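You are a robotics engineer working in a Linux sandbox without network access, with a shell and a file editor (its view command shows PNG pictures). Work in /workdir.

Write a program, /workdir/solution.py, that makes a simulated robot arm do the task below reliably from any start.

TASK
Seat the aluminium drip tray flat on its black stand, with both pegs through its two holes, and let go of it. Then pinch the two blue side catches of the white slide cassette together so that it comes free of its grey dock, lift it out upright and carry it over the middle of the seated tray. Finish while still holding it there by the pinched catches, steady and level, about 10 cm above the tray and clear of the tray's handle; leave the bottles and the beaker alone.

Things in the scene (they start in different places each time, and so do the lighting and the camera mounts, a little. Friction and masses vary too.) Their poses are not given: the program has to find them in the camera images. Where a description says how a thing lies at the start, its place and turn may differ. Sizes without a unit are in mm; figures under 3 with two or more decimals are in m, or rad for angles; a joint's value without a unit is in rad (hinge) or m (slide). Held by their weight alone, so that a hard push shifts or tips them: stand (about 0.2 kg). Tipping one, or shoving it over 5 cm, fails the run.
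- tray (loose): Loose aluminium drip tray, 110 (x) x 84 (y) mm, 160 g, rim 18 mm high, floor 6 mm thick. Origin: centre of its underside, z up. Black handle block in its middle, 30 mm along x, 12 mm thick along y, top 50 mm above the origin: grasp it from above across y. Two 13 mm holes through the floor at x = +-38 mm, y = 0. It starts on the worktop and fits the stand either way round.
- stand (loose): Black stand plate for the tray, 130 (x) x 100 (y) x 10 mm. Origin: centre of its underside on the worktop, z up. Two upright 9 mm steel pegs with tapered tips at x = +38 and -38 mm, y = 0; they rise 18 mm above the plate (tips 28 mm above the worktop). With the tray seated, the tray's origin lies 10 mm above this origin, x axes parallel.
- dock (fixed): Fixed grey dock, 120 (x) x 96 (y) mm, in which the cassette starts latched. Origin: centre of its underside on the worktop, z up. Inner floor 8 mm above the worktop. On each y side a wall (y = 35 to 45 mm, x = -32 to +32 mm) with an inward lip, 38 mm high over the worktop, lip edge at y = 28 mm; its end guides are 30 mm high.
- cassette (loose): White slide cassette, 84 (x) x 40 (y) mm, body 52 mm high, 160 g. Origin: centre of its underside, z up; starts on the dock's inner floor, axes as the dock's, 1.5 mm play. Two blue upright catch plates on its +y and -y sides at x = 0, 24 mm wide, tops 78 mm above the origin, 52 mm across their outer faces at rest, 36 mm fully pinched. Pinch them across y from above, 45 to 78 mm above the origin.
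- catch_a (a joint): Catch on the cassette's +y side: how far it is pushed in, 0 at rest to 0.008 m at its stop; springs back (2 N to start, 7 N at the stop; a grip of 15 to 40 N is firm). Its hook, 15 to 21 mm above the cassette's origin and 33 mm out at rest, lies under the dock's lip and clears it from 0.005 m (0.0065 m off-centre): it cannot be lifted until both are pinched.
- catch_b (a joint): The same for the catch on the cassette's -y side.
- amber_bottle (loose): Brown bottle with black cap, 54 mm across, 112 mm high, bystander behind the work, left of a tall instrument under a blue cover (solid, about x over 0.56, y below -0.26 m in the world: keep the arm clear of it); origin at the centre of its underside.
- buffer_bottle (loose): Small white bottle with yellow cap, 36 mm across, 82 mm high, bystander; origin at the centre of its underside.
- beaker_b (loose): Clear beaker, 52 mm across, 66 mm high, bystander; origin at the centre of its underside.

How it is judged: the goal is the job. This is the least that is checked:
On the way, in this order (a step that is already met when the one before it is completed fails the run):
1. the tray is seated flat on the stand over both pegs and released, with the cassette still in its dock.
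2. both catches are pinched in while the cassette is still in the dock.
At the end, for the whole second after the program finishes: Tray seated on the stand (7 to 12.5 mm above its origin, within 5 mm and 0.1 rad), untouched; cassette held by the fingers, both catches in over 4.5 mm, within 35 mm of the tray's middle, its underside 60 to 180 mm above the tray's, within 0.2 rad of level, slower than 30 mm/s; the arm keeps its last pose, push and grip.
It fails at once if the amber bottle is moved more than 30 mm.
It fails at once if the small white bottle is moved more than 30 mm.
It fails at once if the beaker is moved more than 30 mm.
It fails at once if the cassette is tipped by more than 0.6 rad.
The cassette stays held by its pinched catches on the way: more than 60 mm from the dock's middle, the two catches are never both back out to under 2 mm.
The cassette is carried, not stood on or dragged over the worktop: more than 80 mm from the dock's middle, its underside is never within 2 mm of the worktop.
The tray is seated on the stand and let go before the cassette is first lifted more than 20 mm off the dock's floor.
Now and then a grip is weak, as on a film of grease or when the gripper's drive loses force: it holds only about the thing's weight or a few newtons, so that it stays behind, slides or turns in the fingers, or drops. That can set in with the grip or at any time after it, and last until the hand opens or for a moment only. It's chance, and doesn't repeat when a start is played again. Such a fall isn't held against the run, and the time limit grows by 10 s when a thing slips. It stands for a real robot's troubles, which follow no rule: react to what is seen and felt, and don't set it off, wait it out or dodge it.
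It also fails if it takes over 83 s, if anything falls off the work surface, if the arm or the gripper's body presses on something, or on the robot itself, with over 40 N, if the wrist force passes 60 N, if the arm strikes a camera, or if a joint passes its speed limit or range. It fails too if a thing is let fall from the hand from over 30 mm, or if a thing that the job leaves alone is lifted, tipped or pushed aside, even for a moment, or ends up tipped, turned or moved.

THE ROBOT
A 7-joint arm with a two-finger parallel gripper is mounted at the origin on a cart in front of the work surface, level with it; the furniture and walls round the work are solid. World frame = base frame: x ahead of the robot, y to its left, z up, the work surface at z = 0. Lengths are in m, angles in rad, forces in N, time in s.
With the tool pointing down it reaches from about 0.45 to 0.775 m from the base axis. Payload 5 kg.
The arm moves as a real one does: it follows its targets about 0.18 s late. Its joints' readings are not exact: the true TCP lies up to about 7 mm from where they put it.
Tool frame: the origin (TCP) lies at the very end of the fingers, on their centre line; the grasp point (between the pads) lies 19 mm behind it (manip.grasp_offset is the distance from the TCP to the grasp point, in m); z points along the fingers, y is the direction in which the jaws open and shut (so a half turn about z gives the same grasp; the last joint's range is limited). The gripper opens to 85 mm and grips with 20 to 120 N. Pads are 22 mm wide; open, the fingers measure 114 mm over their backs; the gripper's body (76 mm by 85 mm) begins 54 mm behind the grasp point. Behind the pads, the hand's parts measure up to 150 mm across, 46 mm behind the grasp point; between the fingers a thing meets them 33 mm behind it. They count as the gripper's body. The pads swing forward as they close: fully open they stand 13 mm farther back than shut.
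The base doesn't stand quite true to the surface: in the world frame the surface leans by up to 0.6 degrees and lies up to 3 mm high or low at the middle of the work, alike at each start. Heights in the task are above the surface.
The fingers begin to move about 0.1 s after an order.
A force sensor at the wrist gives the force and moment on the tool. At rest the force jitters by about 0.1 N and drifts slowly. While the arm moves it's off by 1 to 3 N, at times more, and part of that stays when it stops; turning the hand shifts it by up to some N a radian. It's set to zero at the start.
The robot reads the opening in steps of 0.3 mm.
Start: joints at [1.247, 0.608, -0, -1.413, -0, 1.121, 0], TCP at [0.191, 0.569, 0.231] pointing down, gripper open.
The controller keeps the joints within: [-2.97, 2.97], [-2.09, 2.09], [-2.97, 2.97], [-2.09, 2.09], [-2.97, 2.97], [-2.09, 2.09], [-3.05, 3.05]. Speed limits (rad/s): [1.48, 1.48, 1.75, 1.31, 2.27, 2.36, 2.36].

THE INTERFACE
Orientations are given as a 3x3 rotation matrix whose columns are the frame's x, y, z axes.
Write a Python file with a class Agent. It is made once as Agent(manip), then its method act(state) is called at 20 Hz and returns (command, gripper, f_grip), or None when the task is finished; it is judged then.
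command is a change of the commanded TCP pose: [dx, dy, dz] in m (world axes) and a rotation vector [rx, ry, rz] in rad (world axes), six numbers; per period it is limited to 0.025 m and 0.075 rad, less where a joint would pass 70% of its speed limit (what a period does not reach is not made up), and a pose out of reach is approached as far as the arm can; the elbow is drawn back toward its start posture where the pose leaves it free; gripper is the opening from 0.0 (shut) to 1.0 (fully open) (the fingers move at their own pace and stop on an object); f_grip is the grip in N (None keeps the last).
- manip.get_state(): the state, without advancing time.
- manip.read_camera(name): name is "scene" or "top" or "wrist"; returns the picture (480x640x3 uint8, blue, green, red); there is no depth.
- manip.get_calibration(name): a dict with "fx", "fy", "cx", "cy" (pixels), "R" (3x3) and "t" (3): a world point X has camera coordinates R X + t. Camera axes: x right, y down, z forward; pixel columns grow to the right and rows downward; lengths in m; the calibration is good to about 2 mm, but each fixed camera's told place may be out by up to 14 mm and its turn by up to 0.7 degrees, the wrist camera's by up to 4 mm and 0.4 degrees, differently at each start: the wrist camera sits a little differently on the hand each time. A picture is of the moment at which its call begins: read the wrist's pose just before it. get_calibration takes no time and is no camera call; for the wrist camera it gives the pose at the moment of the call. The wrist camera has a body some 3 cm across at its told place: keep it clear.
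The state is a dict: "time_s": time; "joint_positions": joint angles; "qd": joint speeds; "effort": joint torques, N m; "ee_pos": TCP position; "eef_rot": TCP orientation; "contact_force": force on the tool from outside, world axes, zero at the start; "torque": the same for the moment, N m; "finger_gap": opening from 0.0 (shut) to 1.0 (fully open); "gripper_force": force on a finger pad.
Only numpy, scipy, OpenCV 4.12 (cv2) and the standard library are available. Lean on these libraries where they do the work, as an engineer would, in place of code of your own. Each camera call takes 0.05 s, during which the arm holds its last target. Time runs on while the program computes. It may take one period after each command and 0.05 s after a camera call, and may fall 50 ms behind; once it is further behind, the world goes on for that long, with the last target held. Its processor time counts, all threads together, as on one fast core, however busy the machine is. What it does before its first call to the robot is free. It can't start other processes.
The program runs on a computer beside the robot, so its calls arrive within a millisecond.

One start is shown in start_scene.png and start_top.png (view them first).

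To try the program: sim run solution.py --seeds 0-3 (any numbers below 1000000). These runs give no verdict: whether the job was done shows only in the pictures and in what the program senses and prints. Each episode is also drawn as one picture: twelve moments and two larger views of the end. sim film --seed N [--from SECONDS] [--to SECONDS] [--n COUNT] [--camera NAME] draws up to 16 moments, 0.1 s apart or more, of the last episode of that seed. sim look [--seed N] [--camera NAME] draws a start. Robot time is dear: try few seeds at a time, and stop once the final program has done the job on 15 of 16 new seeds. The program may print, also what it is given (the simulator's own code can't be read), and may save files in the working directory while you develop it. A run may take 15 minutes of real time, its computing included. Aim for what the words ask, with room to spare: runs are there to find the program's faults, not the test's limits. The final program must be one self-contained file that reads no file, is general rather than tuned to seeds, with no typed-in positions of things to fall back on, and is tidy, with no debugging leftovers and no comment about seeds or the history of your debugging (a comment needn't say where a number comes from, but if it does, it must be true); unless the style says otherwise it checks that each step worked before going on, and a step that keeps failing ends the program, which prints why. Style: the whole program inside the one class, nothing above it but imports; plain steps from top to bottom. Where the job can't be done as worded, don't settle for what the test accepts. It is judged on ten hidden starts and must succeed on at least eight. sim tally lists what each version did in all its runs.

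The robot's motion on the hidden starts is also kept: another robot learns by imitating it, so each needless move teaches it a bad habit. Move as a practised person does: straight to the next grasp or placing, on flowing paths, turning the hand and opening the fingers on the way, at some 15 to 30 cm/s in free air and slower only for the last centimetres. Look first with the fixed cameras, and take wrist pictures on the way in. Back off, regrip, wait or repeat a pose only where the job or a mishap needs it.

View /workdir/start_scene.png

View /workdir/start_top.png

```bash
cd /workdir; ls -la; sim --help; sim run --help; sim look --help; sim film --help; nproc; python3 -c "import cv2,scipy,numpy;print(cv2.__version__,scipy.__version__,numpy.__version__)"
```

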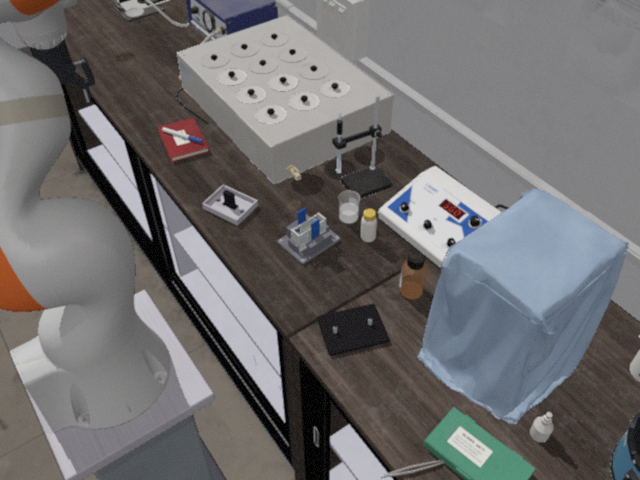

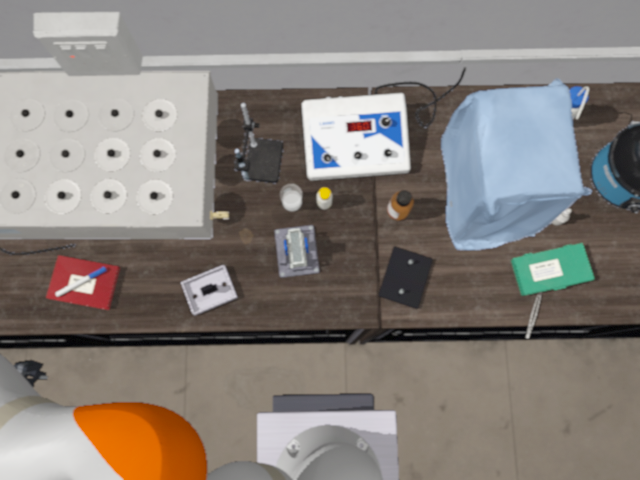

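```text
total 820
drwxr-xr-x  3 agent agent   4096 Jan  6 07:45 .
drwxr-xr-x 23 root  root    4096 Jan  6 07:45 ..
drwxr-xr-x  2 agent agent   4096 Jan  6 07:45 pics
-rw-r--r--  1 agent agent 511413 Jan  1  1970 start_scene.png
-rw-r--r--  1 agent agent 313529 Jan  1  1970 start_top.png
usage: sim [-h] {run,look,film,tally} ...

positional arguments:
  {run,look,film,tally}

options:
  -h, --help            show this help message and exit
usage: sim run [-h] [--seeds SEEDS] [--film] program

positional arguments:
  program

options:
  -h, --help     show this help message and exit
  --seeds SEEDS
  --film
usage: sim look [-h] [--seed SEED] [--camera CAMERA]

options:
  -h, --help       show this help message and exit
  --seed SEED
  --camera CAMERA
usage: sim film [-h] [--seed SEED] [--from START] [--to STOP] [--n N]
                [--camera CAMERA]

options:
  -h, --help       show this help message and exit
  --seed SEED
  --from START
  --to STOP
  --n N
  --camera CAMERA
4
4.12.0 1.16.1 2.3.5
```

```bash
cd /workdir; for s in 1 2 3 4 5 6; do sim look --seed $s --camera top; done; sim look --seed 1 --camera wrist; sim look --seed 1; ls pics; sim tally
```

```text
picture: /workdir/pics/look_1.png
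picture: /workdir/pics/look_2.png
picture: /workdir/pics/look_3.png
picture: /workdir/pics/look_4.png
picture: /workdir/pics/look_5.png
picture: /workdir/pics/look_6.png
picture: /workdir/pics/look_7.png
picture: /workdir/pics/look_8.png
look_1.png
look_2.png
look_3.png
look_4.png
look_5.png
look_6.png
look_7.png
look_8.png
no runs yet
```

```bash
cd /workdir; python3 -c "
import cv2,numpy as np
im=[cv2.imread(f'pics/look_{i}.png') for i in range(1,9)]
print([i.shape for i in im])
c=[cv2.resize(i[130:350,140:480],None,fx=2,fy=2,interpolation=cv2.INTER_CUBIC) for i in im[:6]]
cv2.imwrite('m.png',np.vstack([np.hstack(c[0:2]),np.hstack(c[2:4]),np.hstack(c[4:6])]))
cv2.imwrite('m2.png',np.hstack(im[6:]))"
```

View /workdir/m.png

View /workdir/m2.png

```text
[(480, 640, 3), (480, 640, 3), (480, 640, 3), (480, 640, 3), (480, 640, 3), (480, 640, 3), (480, 640, 3), (480, 640, 3)]
```

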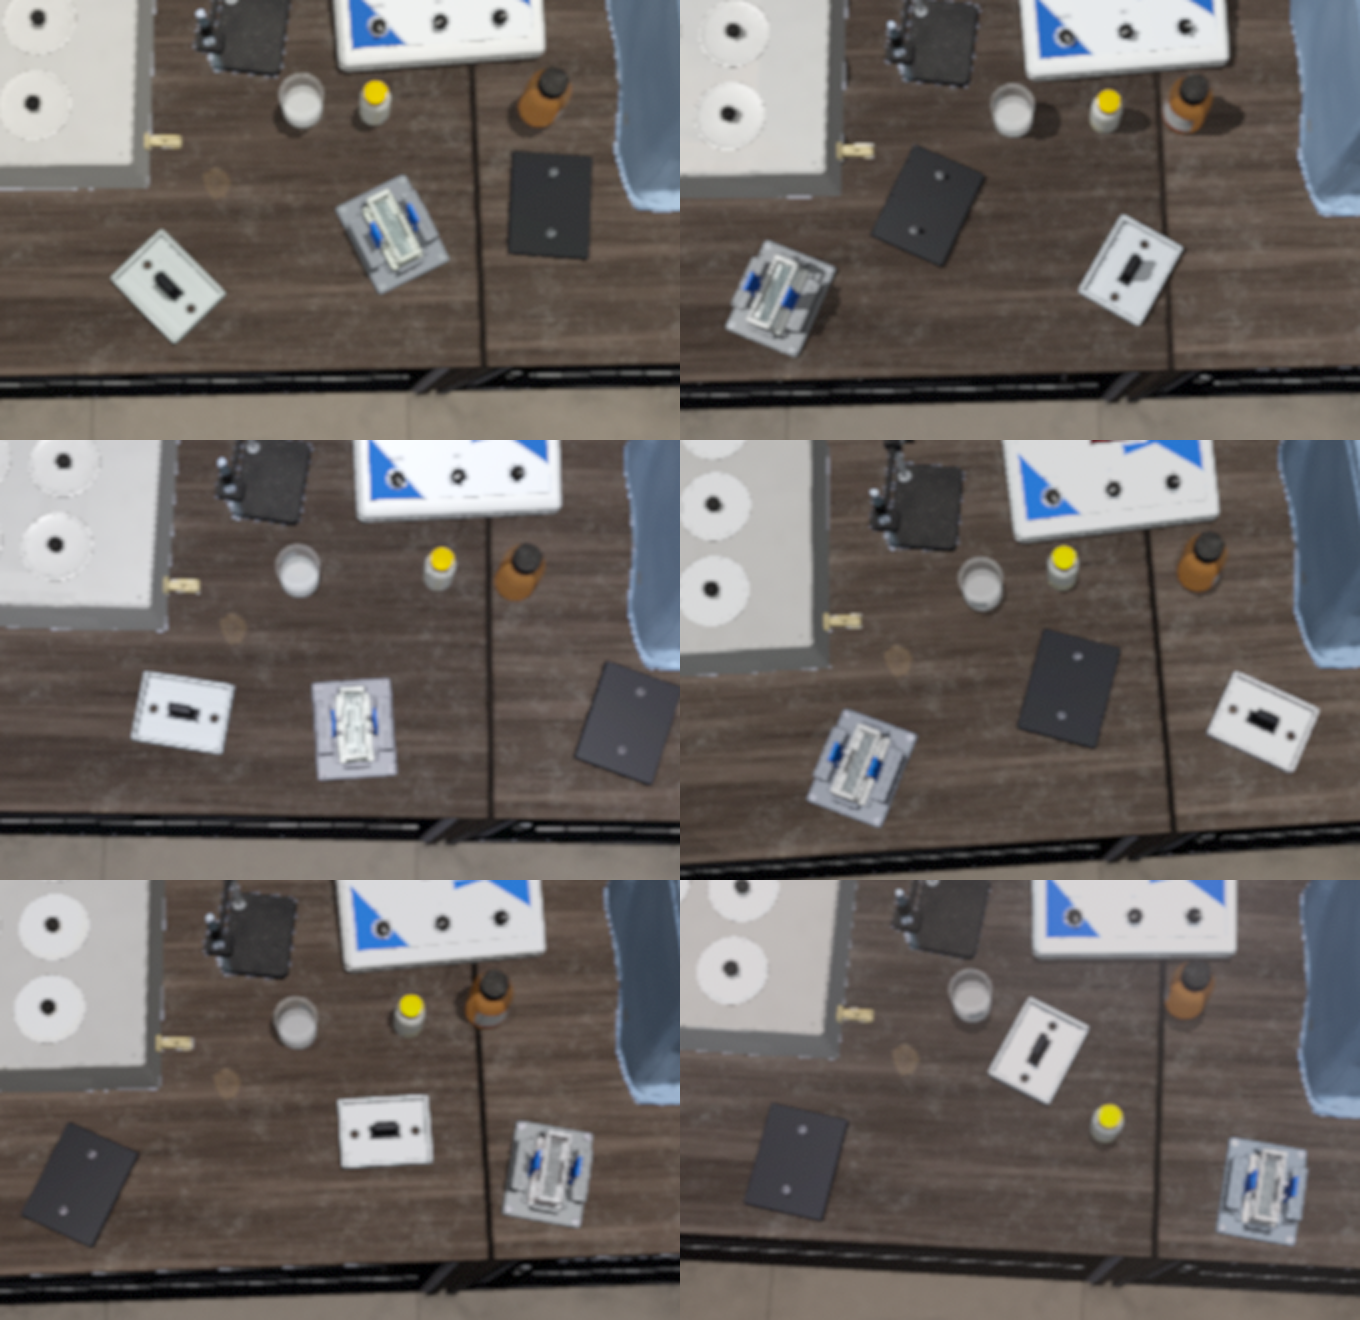

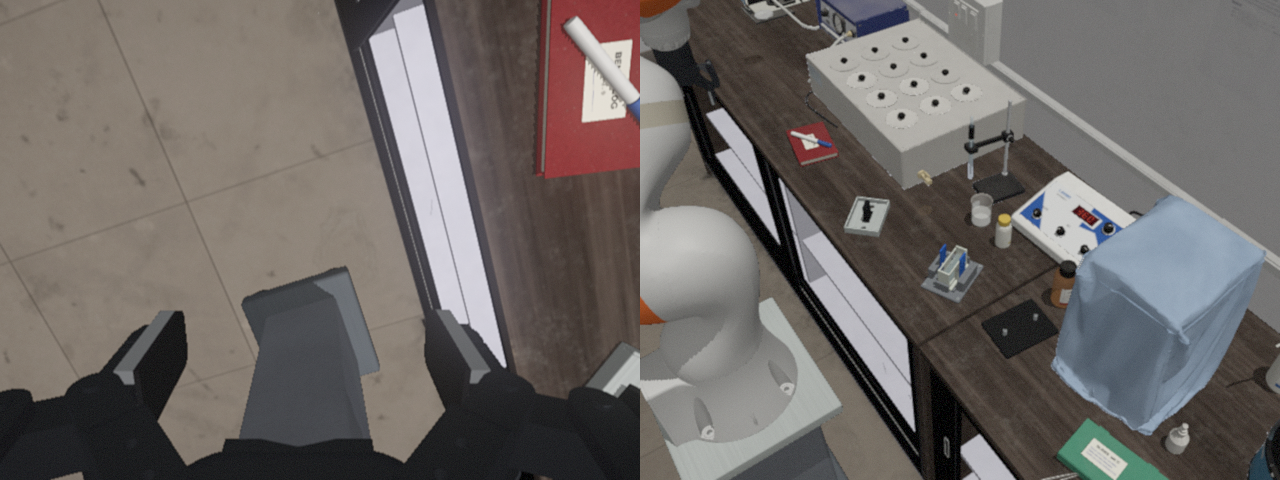

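```bash
cd /workdir; mkdir -p data; cat > probe.py <<'E'
import numpy as np, cv2, pickle, time, os
class Agent:
    def __init__(s, m):
        s.m=m
    def act(s, st):
        m=s.m
        d={'state':st,'go':m.grasp_offset}
        for n in ('top','scene','wrist'):
            d[n]=(m.get_calibration(n), m.read_camera(n))
        k=len([f for f in os.listdir('data') if f.startswith('start')])
        pickle.dump(d,open('data/start_%d.pkl'%time.time_ns(),'wb'))
        np.set_printoptions(precision=4,suppress=True)
        print(st, m.grasp_offset, [a for a in dir(m) if not a.startswith('_')])
        for n in ('top','scene','wrist'):
            c=d[n][0]; print(n,c, -np.array(c['R']).T@c['t'])
        c=d['wrist'][0]; R=np.array(st['eef_rot'])
        print(R.T@np.array(c['R']).T, R.T@(-np.array(c['R']).T@c['t']-st['ee_pos']))
        return None
E
sim run probe.py --seeds 1-2; ls data
```

```text
seed 1: ran (1.45 s)
  peaks (forces smoothed over 0.04 s; joint_speed as a share of its limit): {'wrist_N': 0.02, 'joint_speed': 0.0}
  printed:
    {'time_s': 0.0, 'joint_positions': array([ 1.247 ,  0.6078,  0.    , -1.4132,  0.    ,  1.1206, -0.    ]), 'qd': array([-0.002 , -0.0001,  0.0025,  0.0023,  0.0014,  0.0022,  0.0011]), 'effort': array([ -0.0873, -58.0319,  -0.4567,  23.9584,  -0.6233,   0.0099,
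             0.0365]), 'ee_pos': array([0.1909, 0.5688, 0.2313]), 'eef_rot': array([[ 0.3182,  0.948 , -0.    ],
           [ 0.948 , -0.3182, -0.    ],
           [-0.    , -0.    , -1.    ]]), 'contact_force': array([0., 0., 0.]), 'torque': array([ 0.0049, -0.0112,  0.0033]), 'gripper_force': 0.0, 'finger_gap': 1.000327868852459} 0.0187 ['MotionError', 'get_calibration', 'get_state', 'grasp_offset', 'read_camera']
    top {'fx': 590.5883818956423, 'fy': 590.5883818956423, 'cx': 313.0376709601284, 'cy': 238.51439790808487, 'R': array([[-0.0187, -0.9998,  0.0053],
           [-0.9817,  0.0173, -0.1895],
           [ 0.1894, -0.0088, -0.9819]]), 't': array([0.0569, 0.5015, 1.3472])} [0.2383 0.06   1.4175]
    scene {'fx': 640.8794535944746, 'fy': 640.8794535944746, 'cx': 311.49438119880074, 'cy': 236.48027744213402, 'R': array([[ 0.8177, -0.5756, -0.0016],
           [-0.4186, -0.5926, -0.6882],
           [ 0.3952,  0.5634, -0.7255]]), 't': array([-0.426 ,  0.2893,  1.2423])} [-0.0216 -0.7737  1.0997]
    wrist {'fx': 407.12819418467245, 'fy': 407.12819418467245, 'cx': 316.4113777596519, 'cy': 232.95138662548587, 'R': array([[ 0.9479, -0.3186, -0.0012],
           [-0.3043, -0.9063,  0.2933],
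           [-0.0946, -0.2776, -0.956 ]]), 't': array([-0.0006,  0.5359,  0.5559])} [0.2162 0.6398 0.3743]
    [[-0.0005 -0.956  -0.2933]
     [ 1.     -0.0001 -0.0013]
     [ 0.0012 -0.2933  0.956 ]] [ 0.0754  0.0014 -0.143 ]
seed 2: ran (1.45 s)
  peaks (forces smoothed over 0.04 s; joint_speed as a share of its limit): {'wrist_N': 0.02, 'joint_speed': 0.0}
  printed:
    {'time_s': 0.0, 'joint_positions': array([ 1.247 ,  0.6078,  0.    , -1.4132, -0.    ,  1.1206,  0.    ]), 'qd': array([ 0.0016,  0.0009,  0.0013, -0.0016,  0.001 ,  0.001 ,  0.0004]), 'effort': array([ -0.0934, -58.0689,  -0.517 ,  23.9099,  -0.6481,  -0.0028,
            -0.0065]), 'ee_pos': array([0.1909, 0.5688, 0.2313]), 'eef_rot': array([[ 0.3182,  0.948 , -0.    ],
           [ 0.948 , -0.3182, -0.    ],
           [-0.    ,  0.    , -1.    ]]), 'contact_force': array([0., 0., 0.]), 'torque': array([ 0.0012,  0.0065, -0.0035]), 'gripper_force': 0.0, 'finger_gap': 1.000327868852459} 0.0187 ['MotionError', 'get_calibration', 'get_state', 'grasp_offset', 'read_camera']
    top {'fx': 590.5883818956423, 'fy': 590.5883818956423, 'cx': 313.0376709601284, 'cy': 238.51439790808487, 'R': array([[-0.0262, -0.9997, -0.0019],
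           [-0.9773,  0.026 , -0.2102],
           [ 0.2102, -0.0036, -0.9777]]), 't': array([0.0578, 0.5312, 1.3744])} [0.2317 0.0489 1.4554]
    scene {'fx': 640.8794535944746, 'fy': 640.8794535944746, 'cx': 311.49438119880074, 'cy': 236.48027744213402, 'R': array([[ 0.8222, -0.5692,  0.0008],
           [-0.415 , -0.6003, -0.6837],
           [ 0.3897,  0.5618, -0.7298]]), 't': array([-0.4098,  0.2625,  1.2685])} [-0.0484 -0.7883  1.1056]
    wrist {'fx': 407.12819418467245, 'fy': 407.12819418467245, 'cx': 316.4113777596519, 'cy': 232.95138662548587, 'R': array([[ 0.9479, -0.3186, -0.0012],
           [-0.3043, -0.9063,  0.2933],
           [-0.0946, -0.2776, -0.956 ]]), 't': array([-0.0006,  0.5359,  0.5559])} [0.2162 0.6398 0.3743]
    [[-0.0005 -0.956  -0.2933]
     [ 1.     -0.0001 -0.0013]
     [ 0.0012 -0.2933  0.956 ]] [ 0.0754  0.0014 -0.143 ]
2 run
start_1799221617268764279.pkl
start_1799221617335159667.pkl
```

```bash
cd /workdir; mkdir -p tops; for s in $(seq 1 40); do p=$(sim look --seed $s --camera top | awk '{print $2}'); mv $p tops/$s.png; done; cat > rect.py <<'E'
import cv2,numpy as np,pickle,glob
d=pickle.load(open(sorted(glob.glob('data/start*'))[0],'rb'))
c=d['top'][0]
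K=np.array([[c['fx'],0,c['cx']],[0,c['fy'],c['cy']],[0,0,1]])
def rect(im,z=0.01,s=0.0025):
    A=np.array([[0,-s,0.85],[-s,0,0.5],[0,0,z],[0,0,1]])
    H=K@np.c_[c['R'],c['t']]@A
    return cv2.warpPerspective(im,H,(400,200),flags=cv2.WARP_INVERSE_MAP|cv2.INTER_LINEAR)
if __name__=='__main__':
    ims=[rect(cv2.imread(f'tops/{s}.png')) for s in range(1,41)]
    cv2.imwrite('m.png',np.vstack([np.hstack(ims[i:i+4]) for i in range(0,40,4)]))
    print(np.abs(d['top'][1].astype(int)-cv2.imread('tops/1.png')).mean())
E
python3 rect.py
```

View /workdir/m.png

```text
0.0
```

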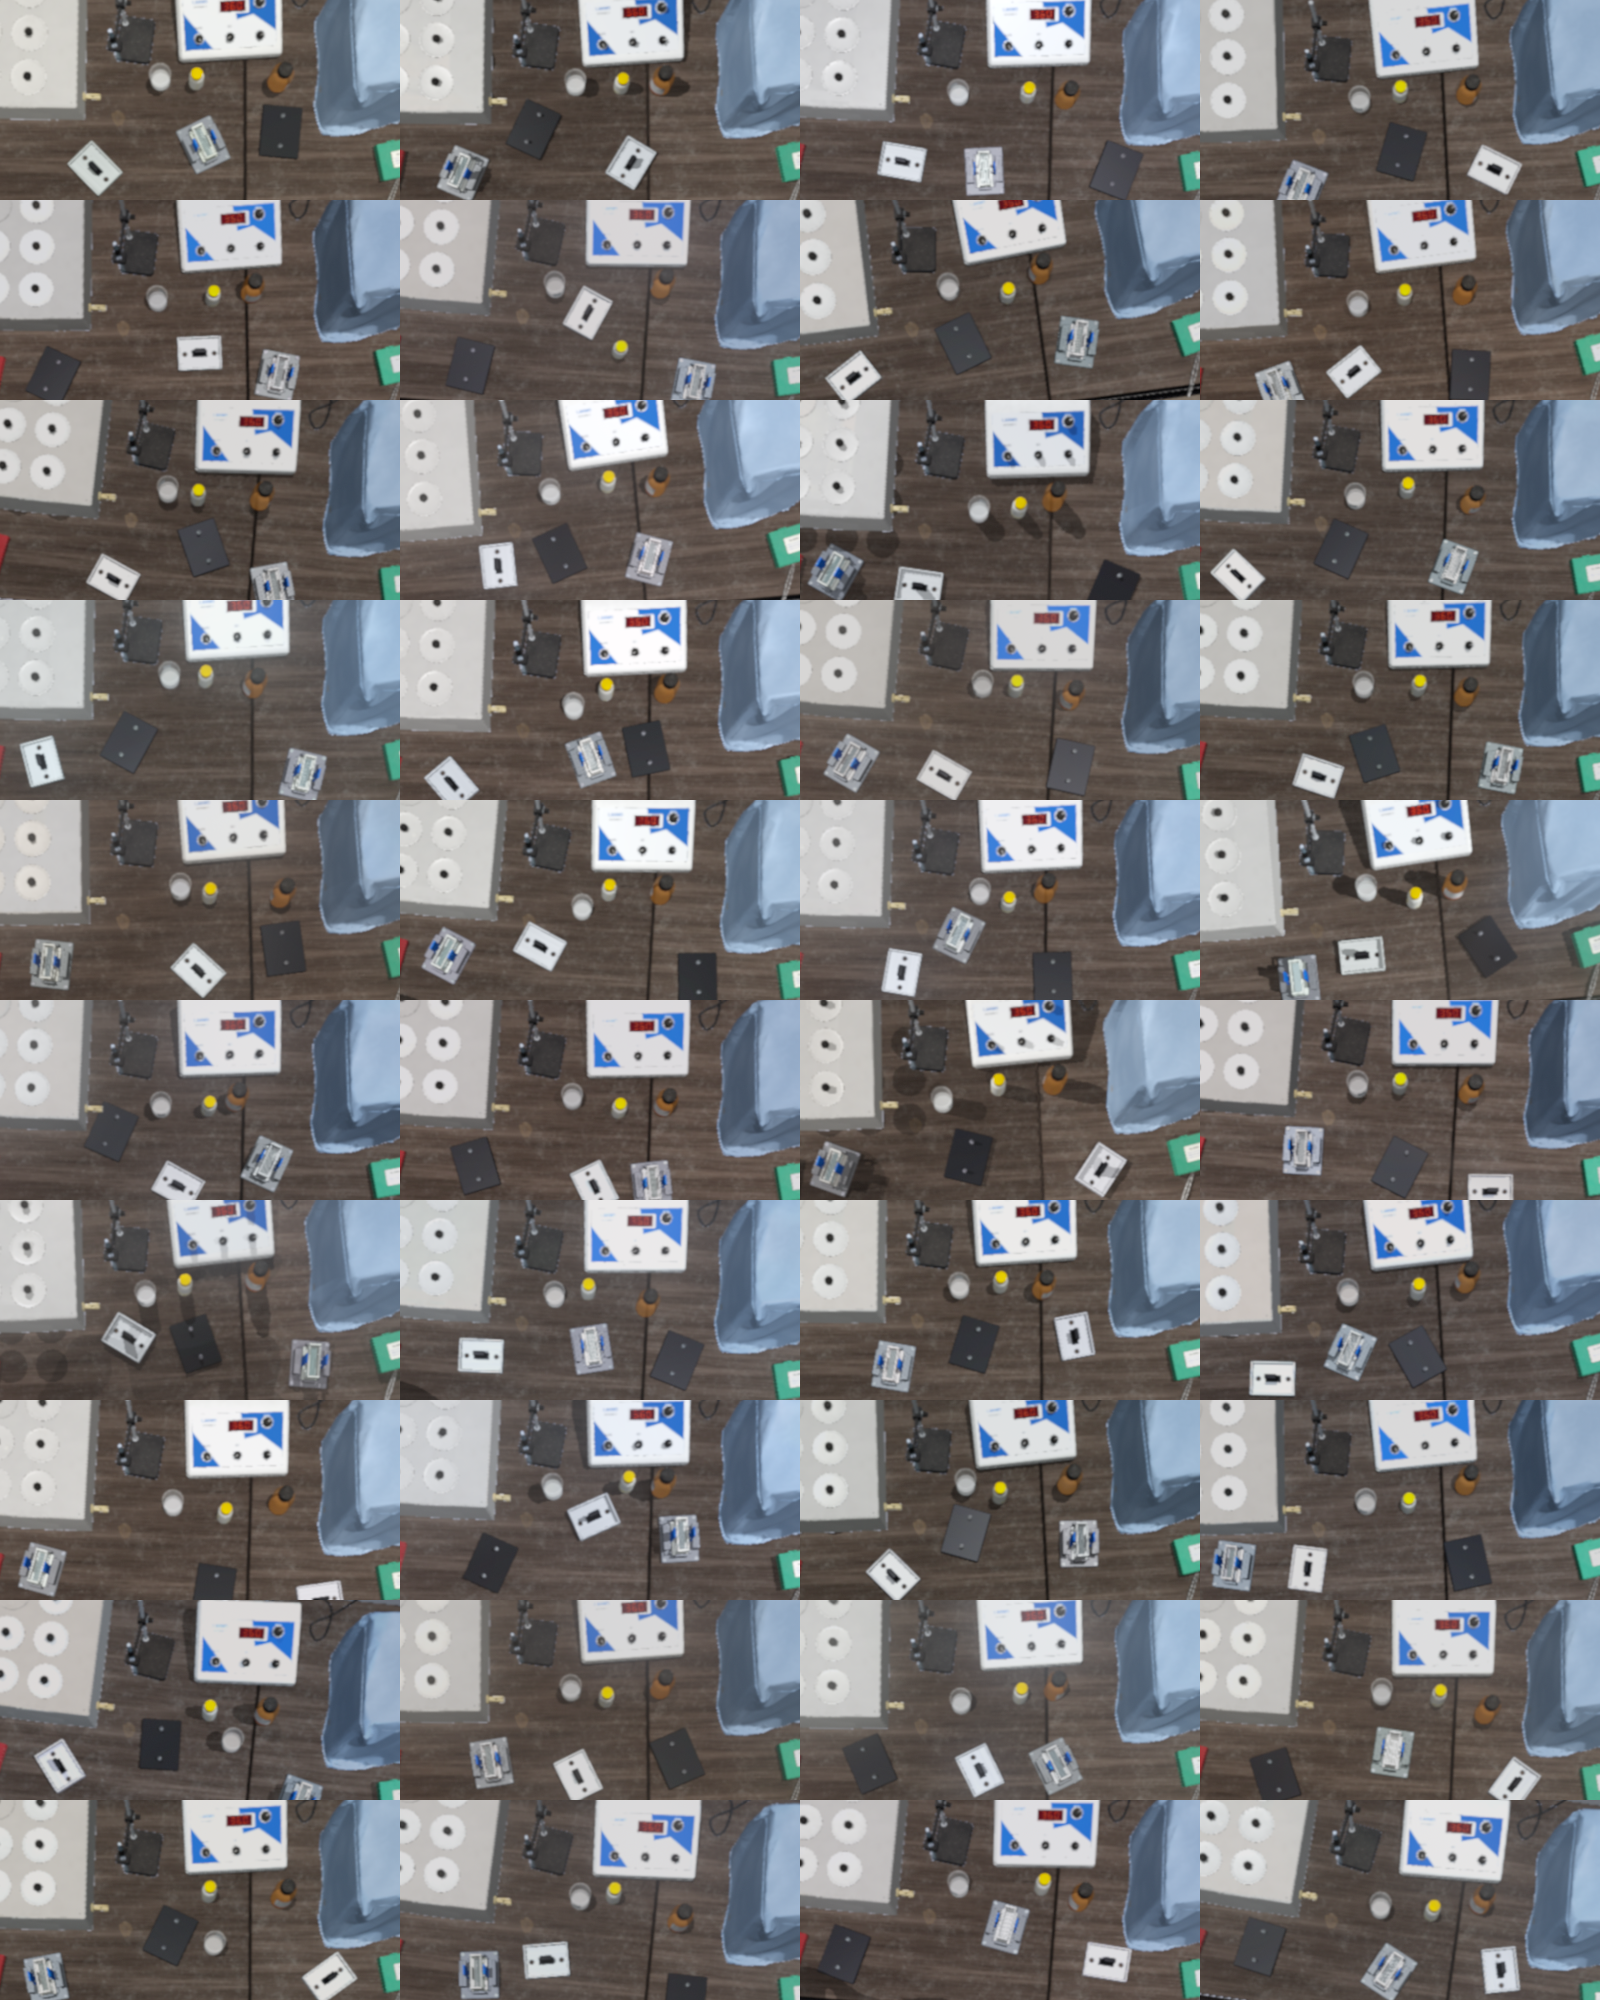

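```bash
cd /workdir; cat > coarse.py <<'E'
import cv2,numpy as np,time
from rect import c as CAL
WOOD=(58,66,80)
PAINT={'tray':(0.012,[((0,0,110,84),(210,210,210)),((0,0,32,16),(40,40,40)),((38,0,11,11),WOOD),((-38,0,11,11),WOOD)]),
 'stand':(0.01,[((0,0,130,100),(52,50,50)),((38,0,8,8),(130,130,130)),((-38,0,8,8),(130,130,130))]),
 'dock':(0.04,[((0,0,120,96),(155,148,145)),((0,0,84,40),(200,200,200)),((0,24,24,12),(170,80,30)),((0,-24,24,12),(170,80,30))])}
S=0.004
def feat(im):
    f=np.log(im.astype(np.float32)+12)
    return cv2.GaussianBlur(np.dstack([f.mean(2),2.5*(f[...,0]-f[...,2])]),(0,0),0.8)
def templ(name,yaw,n=45):
    im=np.full((n*4,n*4,3),WOOD,np.uint8)
    R=np.array([[np.cos(yaw),-np.sin(yaw)],[np.sin(yaw),np.cos(yaw)]])
    for (x,y,a,b),col in PAINT[name][1]:
        p=(np.array([[x+i*a/2,y+j*b/2] for i,j in((1,1),(1,-1),(-1,-1),(-1,1))])@R.T)/1000/S*4+n*2-.5
        cv2.fillConvexPoly(im,np.round(p*16).astype(np.int32),col,cv2.LINE_AA,4)
    return feat(cv2.resize(im,(n,n),interpolation=cv2.INTER_AREA))
YAWS=np.arange(18)*np.pi/18-np.pi/2
T={k:[templ(k,y) for y in YAWS] for k in PAINT}
def find(im,c,name):
    K=np.array([[c['fx'],0,c['cx']],[0,c['fy'],c['cy']],[0,0,1]])
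    x0,y0=0.22,-0.55
    A=np.array([[S,0,x0],[0,S,y0],[0,0,PAINT[name][0]],[0,0,1]])
    f=feat(cv2.warpPerspective(im,K@np.c_[c['R'],c['t']]@A,(140,275),flags=cv2.WARP_INVERSE_MAP|cv2.INTER_LINEAR))
    sc=np.array([cv2.matchTemplate(f,t,cv2.TM_CCOEFF_NORMED) for t in T[name]])
    k,j,i=np.unravel_index(sc.argmax(),sc.shape)
    best=sc.max(); m=sc.max(0); m[max(j-15,0):j+15,max(i-15,0):i+15]=0
    return np.array([x0+(i+22)*S,y0+(j+22)*S,YAWS[k]]),best,m.max()
if __name__=='__main__':
    np.set_printoptions(precision=2,suppress=True)
    for s in range(1,41):
        im=cv2.imread(f'tops/{s}.png'); t=time.time()
        print(s,*['%s %.2f %.2f |'%find(im,CAL,k) for k in PAINT],'%.3f'%(time.time()-t))
E
python3 coarse.py
```

```text
1 [0.43 0.26 0.7 ] 0.96 0.73 | [ 0.52 -0.2  -0.17] 0.88 0.51 | [ 0.49 -0.01  0.35] 0.92 0.73 | 0.192
2 [ 0.44 -0.07 -0.52] 0.96 0.70 | [ 0.53  0.17 -0.52] 0.91 0.49 | [ 0.42  0.35 -0.35] 0.89 0.72 | 0.183
3 [0.45 0.25 1.4 ] 0.98 0.89 | [ 0.42 -0.29 -0.35] 0.67 0.47 | [0.42 0.04 0.  ] 0.86 0.72 | 0.204
4 [ 0.43 -0.23  1.05] 0.87 0.73 | [ 0.47 -0.   -0.35] 0.96 0.57 | [ 0.38  0.25 -0.35] 0.93 0.61 | 0.209
5 [ 0.47  0.   -1.57] 0.97 0.76 | [ 0.41  0.37 -0.52] 0.94 0.52 | [ 0.42 -0.19 -0.17] 0.88 0.71 | 0.208
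6 [ 0.39 -0.23 -0.17] 0.76 0.66 | [ 0.44  0.33 -0.17] 0.93 0.51 | [ 0.39 -0.23 -0.17] 0.86 0.53 | 0.178
7 [ 0.41  0.37 -0.87] 0.95 0.71 | [0.49 0.09 0.52] 0.94 0.51 | [ 0.5  -0.19 -0.17] 0.86 0.67 | 0.193
8 [ 0.42  0.12 -0.87] 0.98 0.80 | [ 0.42 -0.17  0.  ] 0.90 0.59 | [0.38 0.3  0.35] 0.90 0.73 | 0.198
9 [0.41 0.22 1.05] 0.85 0.75 | [ 0.48 -0.01  0.35] 0.91 0.51 | [ 0.38 -0.18  0.17] 0.88 0.65 | 0.198
10 [0.44 0.25 0.17] 0.95 0.82 | [0.47 0.1  0.52] 0.93 0.47 | [ 0.45 -0.12 -0.17] 0.90 0.68 | 0.199
11 [0.38 0.2  1.4 ] 0.96 0.63 | [ 0.37 -0.28 -0.35] 0.86 0.57 | [ 0.42  0.41 -0.52] 0.83 0.69 | 0.205
12 [0.41 0.41 0.87] 0.93 0.81 | [ 0.48  0.15 -0.35] 0.93 0.52 | [ 0.44 -0.13 -0.35] 0.90 0.66 | 0.206
13 [0.45 0.4  0.17] 0.95 0.74 | [ 0.5   0.18 -0.52] 0.94 0.48 | [ 0.42 -0.26 -0.17] 0.90 0.69 | 0.215
14 [0.39 0.37 0.7 ] 0.95 0.79 | [ 0.48 -0.11  0.17] 0.91 0.54 | [0.45 0.03 0.35] 0.89 0.72 | 0.203
15 [0.41 0.14 1.05] 0.98 0.74 | [ 0.43 -0.17 -0.17] 0.86 0.50 | [ 0.45  0.38 -0.52] 0.87 0.71 | 0.199
16 [0.41 0.21 1.22] 0.92 0.62 | [0.47 0.06 0.35] 0.93 0.51 | [ 0.43 -0.25 -0.17] 0.73 0.66 | 0.205
17 [0.42 0.01 0.87] 0.98 0.75 | [ 0.48 -0.21  0.17] 0.95 0.48 | [0.44 0.37 0.  ] 0.85 0.73 | 0.172
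18 [0.48 0.15 1.05] 0.97 0.70 | [ 0.4  -0.24  0.  ] 0.82 0.47 | [ 0.46  0.39 -0.52] 0.85 0.71 | 0.178
19 [ 0.42  0.25 -0.17] 0.97 0.79 | [ 0.41 -0.13  0.  ] 0.94 0.49 | [ 0.51  0.11 -0.35] 0.85 0.69 | 0.188
20 [ 0.46  0.1  -1.4 ] 0.94 0.67 | [ 0.48 -0.21  0.52] 0.65 0.48 | [0.4  0.25 0.17] 0.89 0.69 | 0.196
21 [0.39 0.06 1.05] 0.97 0.79 | [ 0.52  0.22 -0.52] 0.77 0.52 | [ 0.44 -0.17 -0.35] 0.88 0.68 | 0.200
22 [0.38 0.01 0.52] 0.96 0.75 | [0.44 0.31 0.35] 0.94 0.52 | [ 0.39 -0.13  0.17] 0.91 0.71 | 0.185
23 [ 0.43 -0.25 -0.52] 0.94 0.63 | [ 0.46  0.08 -0.17] 0.95 0.45 | [ 0.43  0.42 -0.35] 0.84 0.70 | 0.208
24 [0.47 0.25 0.  ] 0.76 0.72 | [ 0.43  0.   -0.52] 0.95 0.54 | [0.48 0.25 0.  ] 0.88 0.58 | 0.220
25 [0.51 0.18 1.05] 0.90 0.62 | [0.49 0.01 0.35] 0.92 0.49 | [ 0.44 -0.27 -0.17] 0.73 0.66 | 0.200
26 [ 0.46  0.3  -1.57] 0.95 0.85 | [ 0.45 -0.19 -0.35] 0.91 0.50 | [0.48 0.02 0.17] 0.89 0.66 | 0.203
27 [ 0.51 -0.18  0.17] 0.93 0.76 | [ 0.49  0.07 -0.35] 0.95 0.51 | [ 0.44  0.27 -0.17] 0.92 0.68 | 0.199
28 [ 0.4   0.32 -1.57] 0.96 0.77 | [ 0.46 -0.04  0.52] 0.90 0.52 | [ 0.47  0.13 -0.35] 0.90 0.64 | 0.190
29 [ 0.35 -0.3  -1.4 ] 0.80 0.70 | [ 0.38 -0.03 -0.17] 0.89 0.52 | [ 0.43  0.4  -0.35] 0.85 0.58 | 0.185
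30 [ 0.56  0.02 -1.22] 0.89 0.72 | [ 0.44  0.27 -0.35] 0.91 0.49 | [ 0.51 -0.2   0.  ] 0.87 0.64 | 0.218
31 [0.41 0.27 0.87] 0.96 0.72 | [ 0.52  0.09 -0.35] 0.77 0.51 | [ 0.49 -0.2   0.  ] 0.79 0.75 | 0.218
32 [ 0.43  0.23 -0.17] 0.95 0.61 | [ 0.44 -0.17  0.17] 0.91 0.54 | [ 0.44  0.42 -0.17] 0.73 0.64 | 0.210
33 [0.44 0.35 0.52] 0.96 0.66 | [0.49 0.1  0.  ] 0.91 0.53 | [ 0.35 -0.25 -0.35] 0.86 0.67 | 0.204
34 [0.41 0.06 0.52] 0.96 0.79 | [ 0.46 -0.19  0.35] 0.92 0.49 | [0.44 0.27 0.17] 0.91 0.70 | 0.220
35 [0.42 0.05 0.52] 0.97 0.74 | [0.44 0.33 0.35] 0.89 0.50 | [ 0.44 -0.14  0.52] 0.89 0.70 | 0.209
36 [ 0.47  0.02 -0.17] 0.85 0.84 | [0.41 0.31 0.35] 0.93 0.49 | [ 0.47  0.02 -0.17] 0.88 0.60 | 0.193
37 [ 0.4  -0.32 -0.87] 0.81 0.72 | [ 0.51  0.08 -0.52] 0.94 0.52 | [0.41 0.39 0.17] 0.89 0.58 | 0.183
38 [ 0.45  0.13 -1.57] 0.96 0.73 | [ 0.36 -0.21 -0.17] 0.86 0.52 | [0.42 0.31 0.  ] 0.88 0.70 | 0.175
39 [ 0.53 -0.01 -0.35] 0.84 0.71 | [ 0.46  0.39 -0.35] 0.91 0.50 | [ 0.53 -0.01 -0.35] 0.86 0.52 | 0.188
40 [ 0.42  0.03 -0.52] 0.83 0.78 | [ 0.48  0.35 -0.35] 0.88 0.49 | [ 0.42  0.03 -0.52] 0.92 0.55 | 0.195
```

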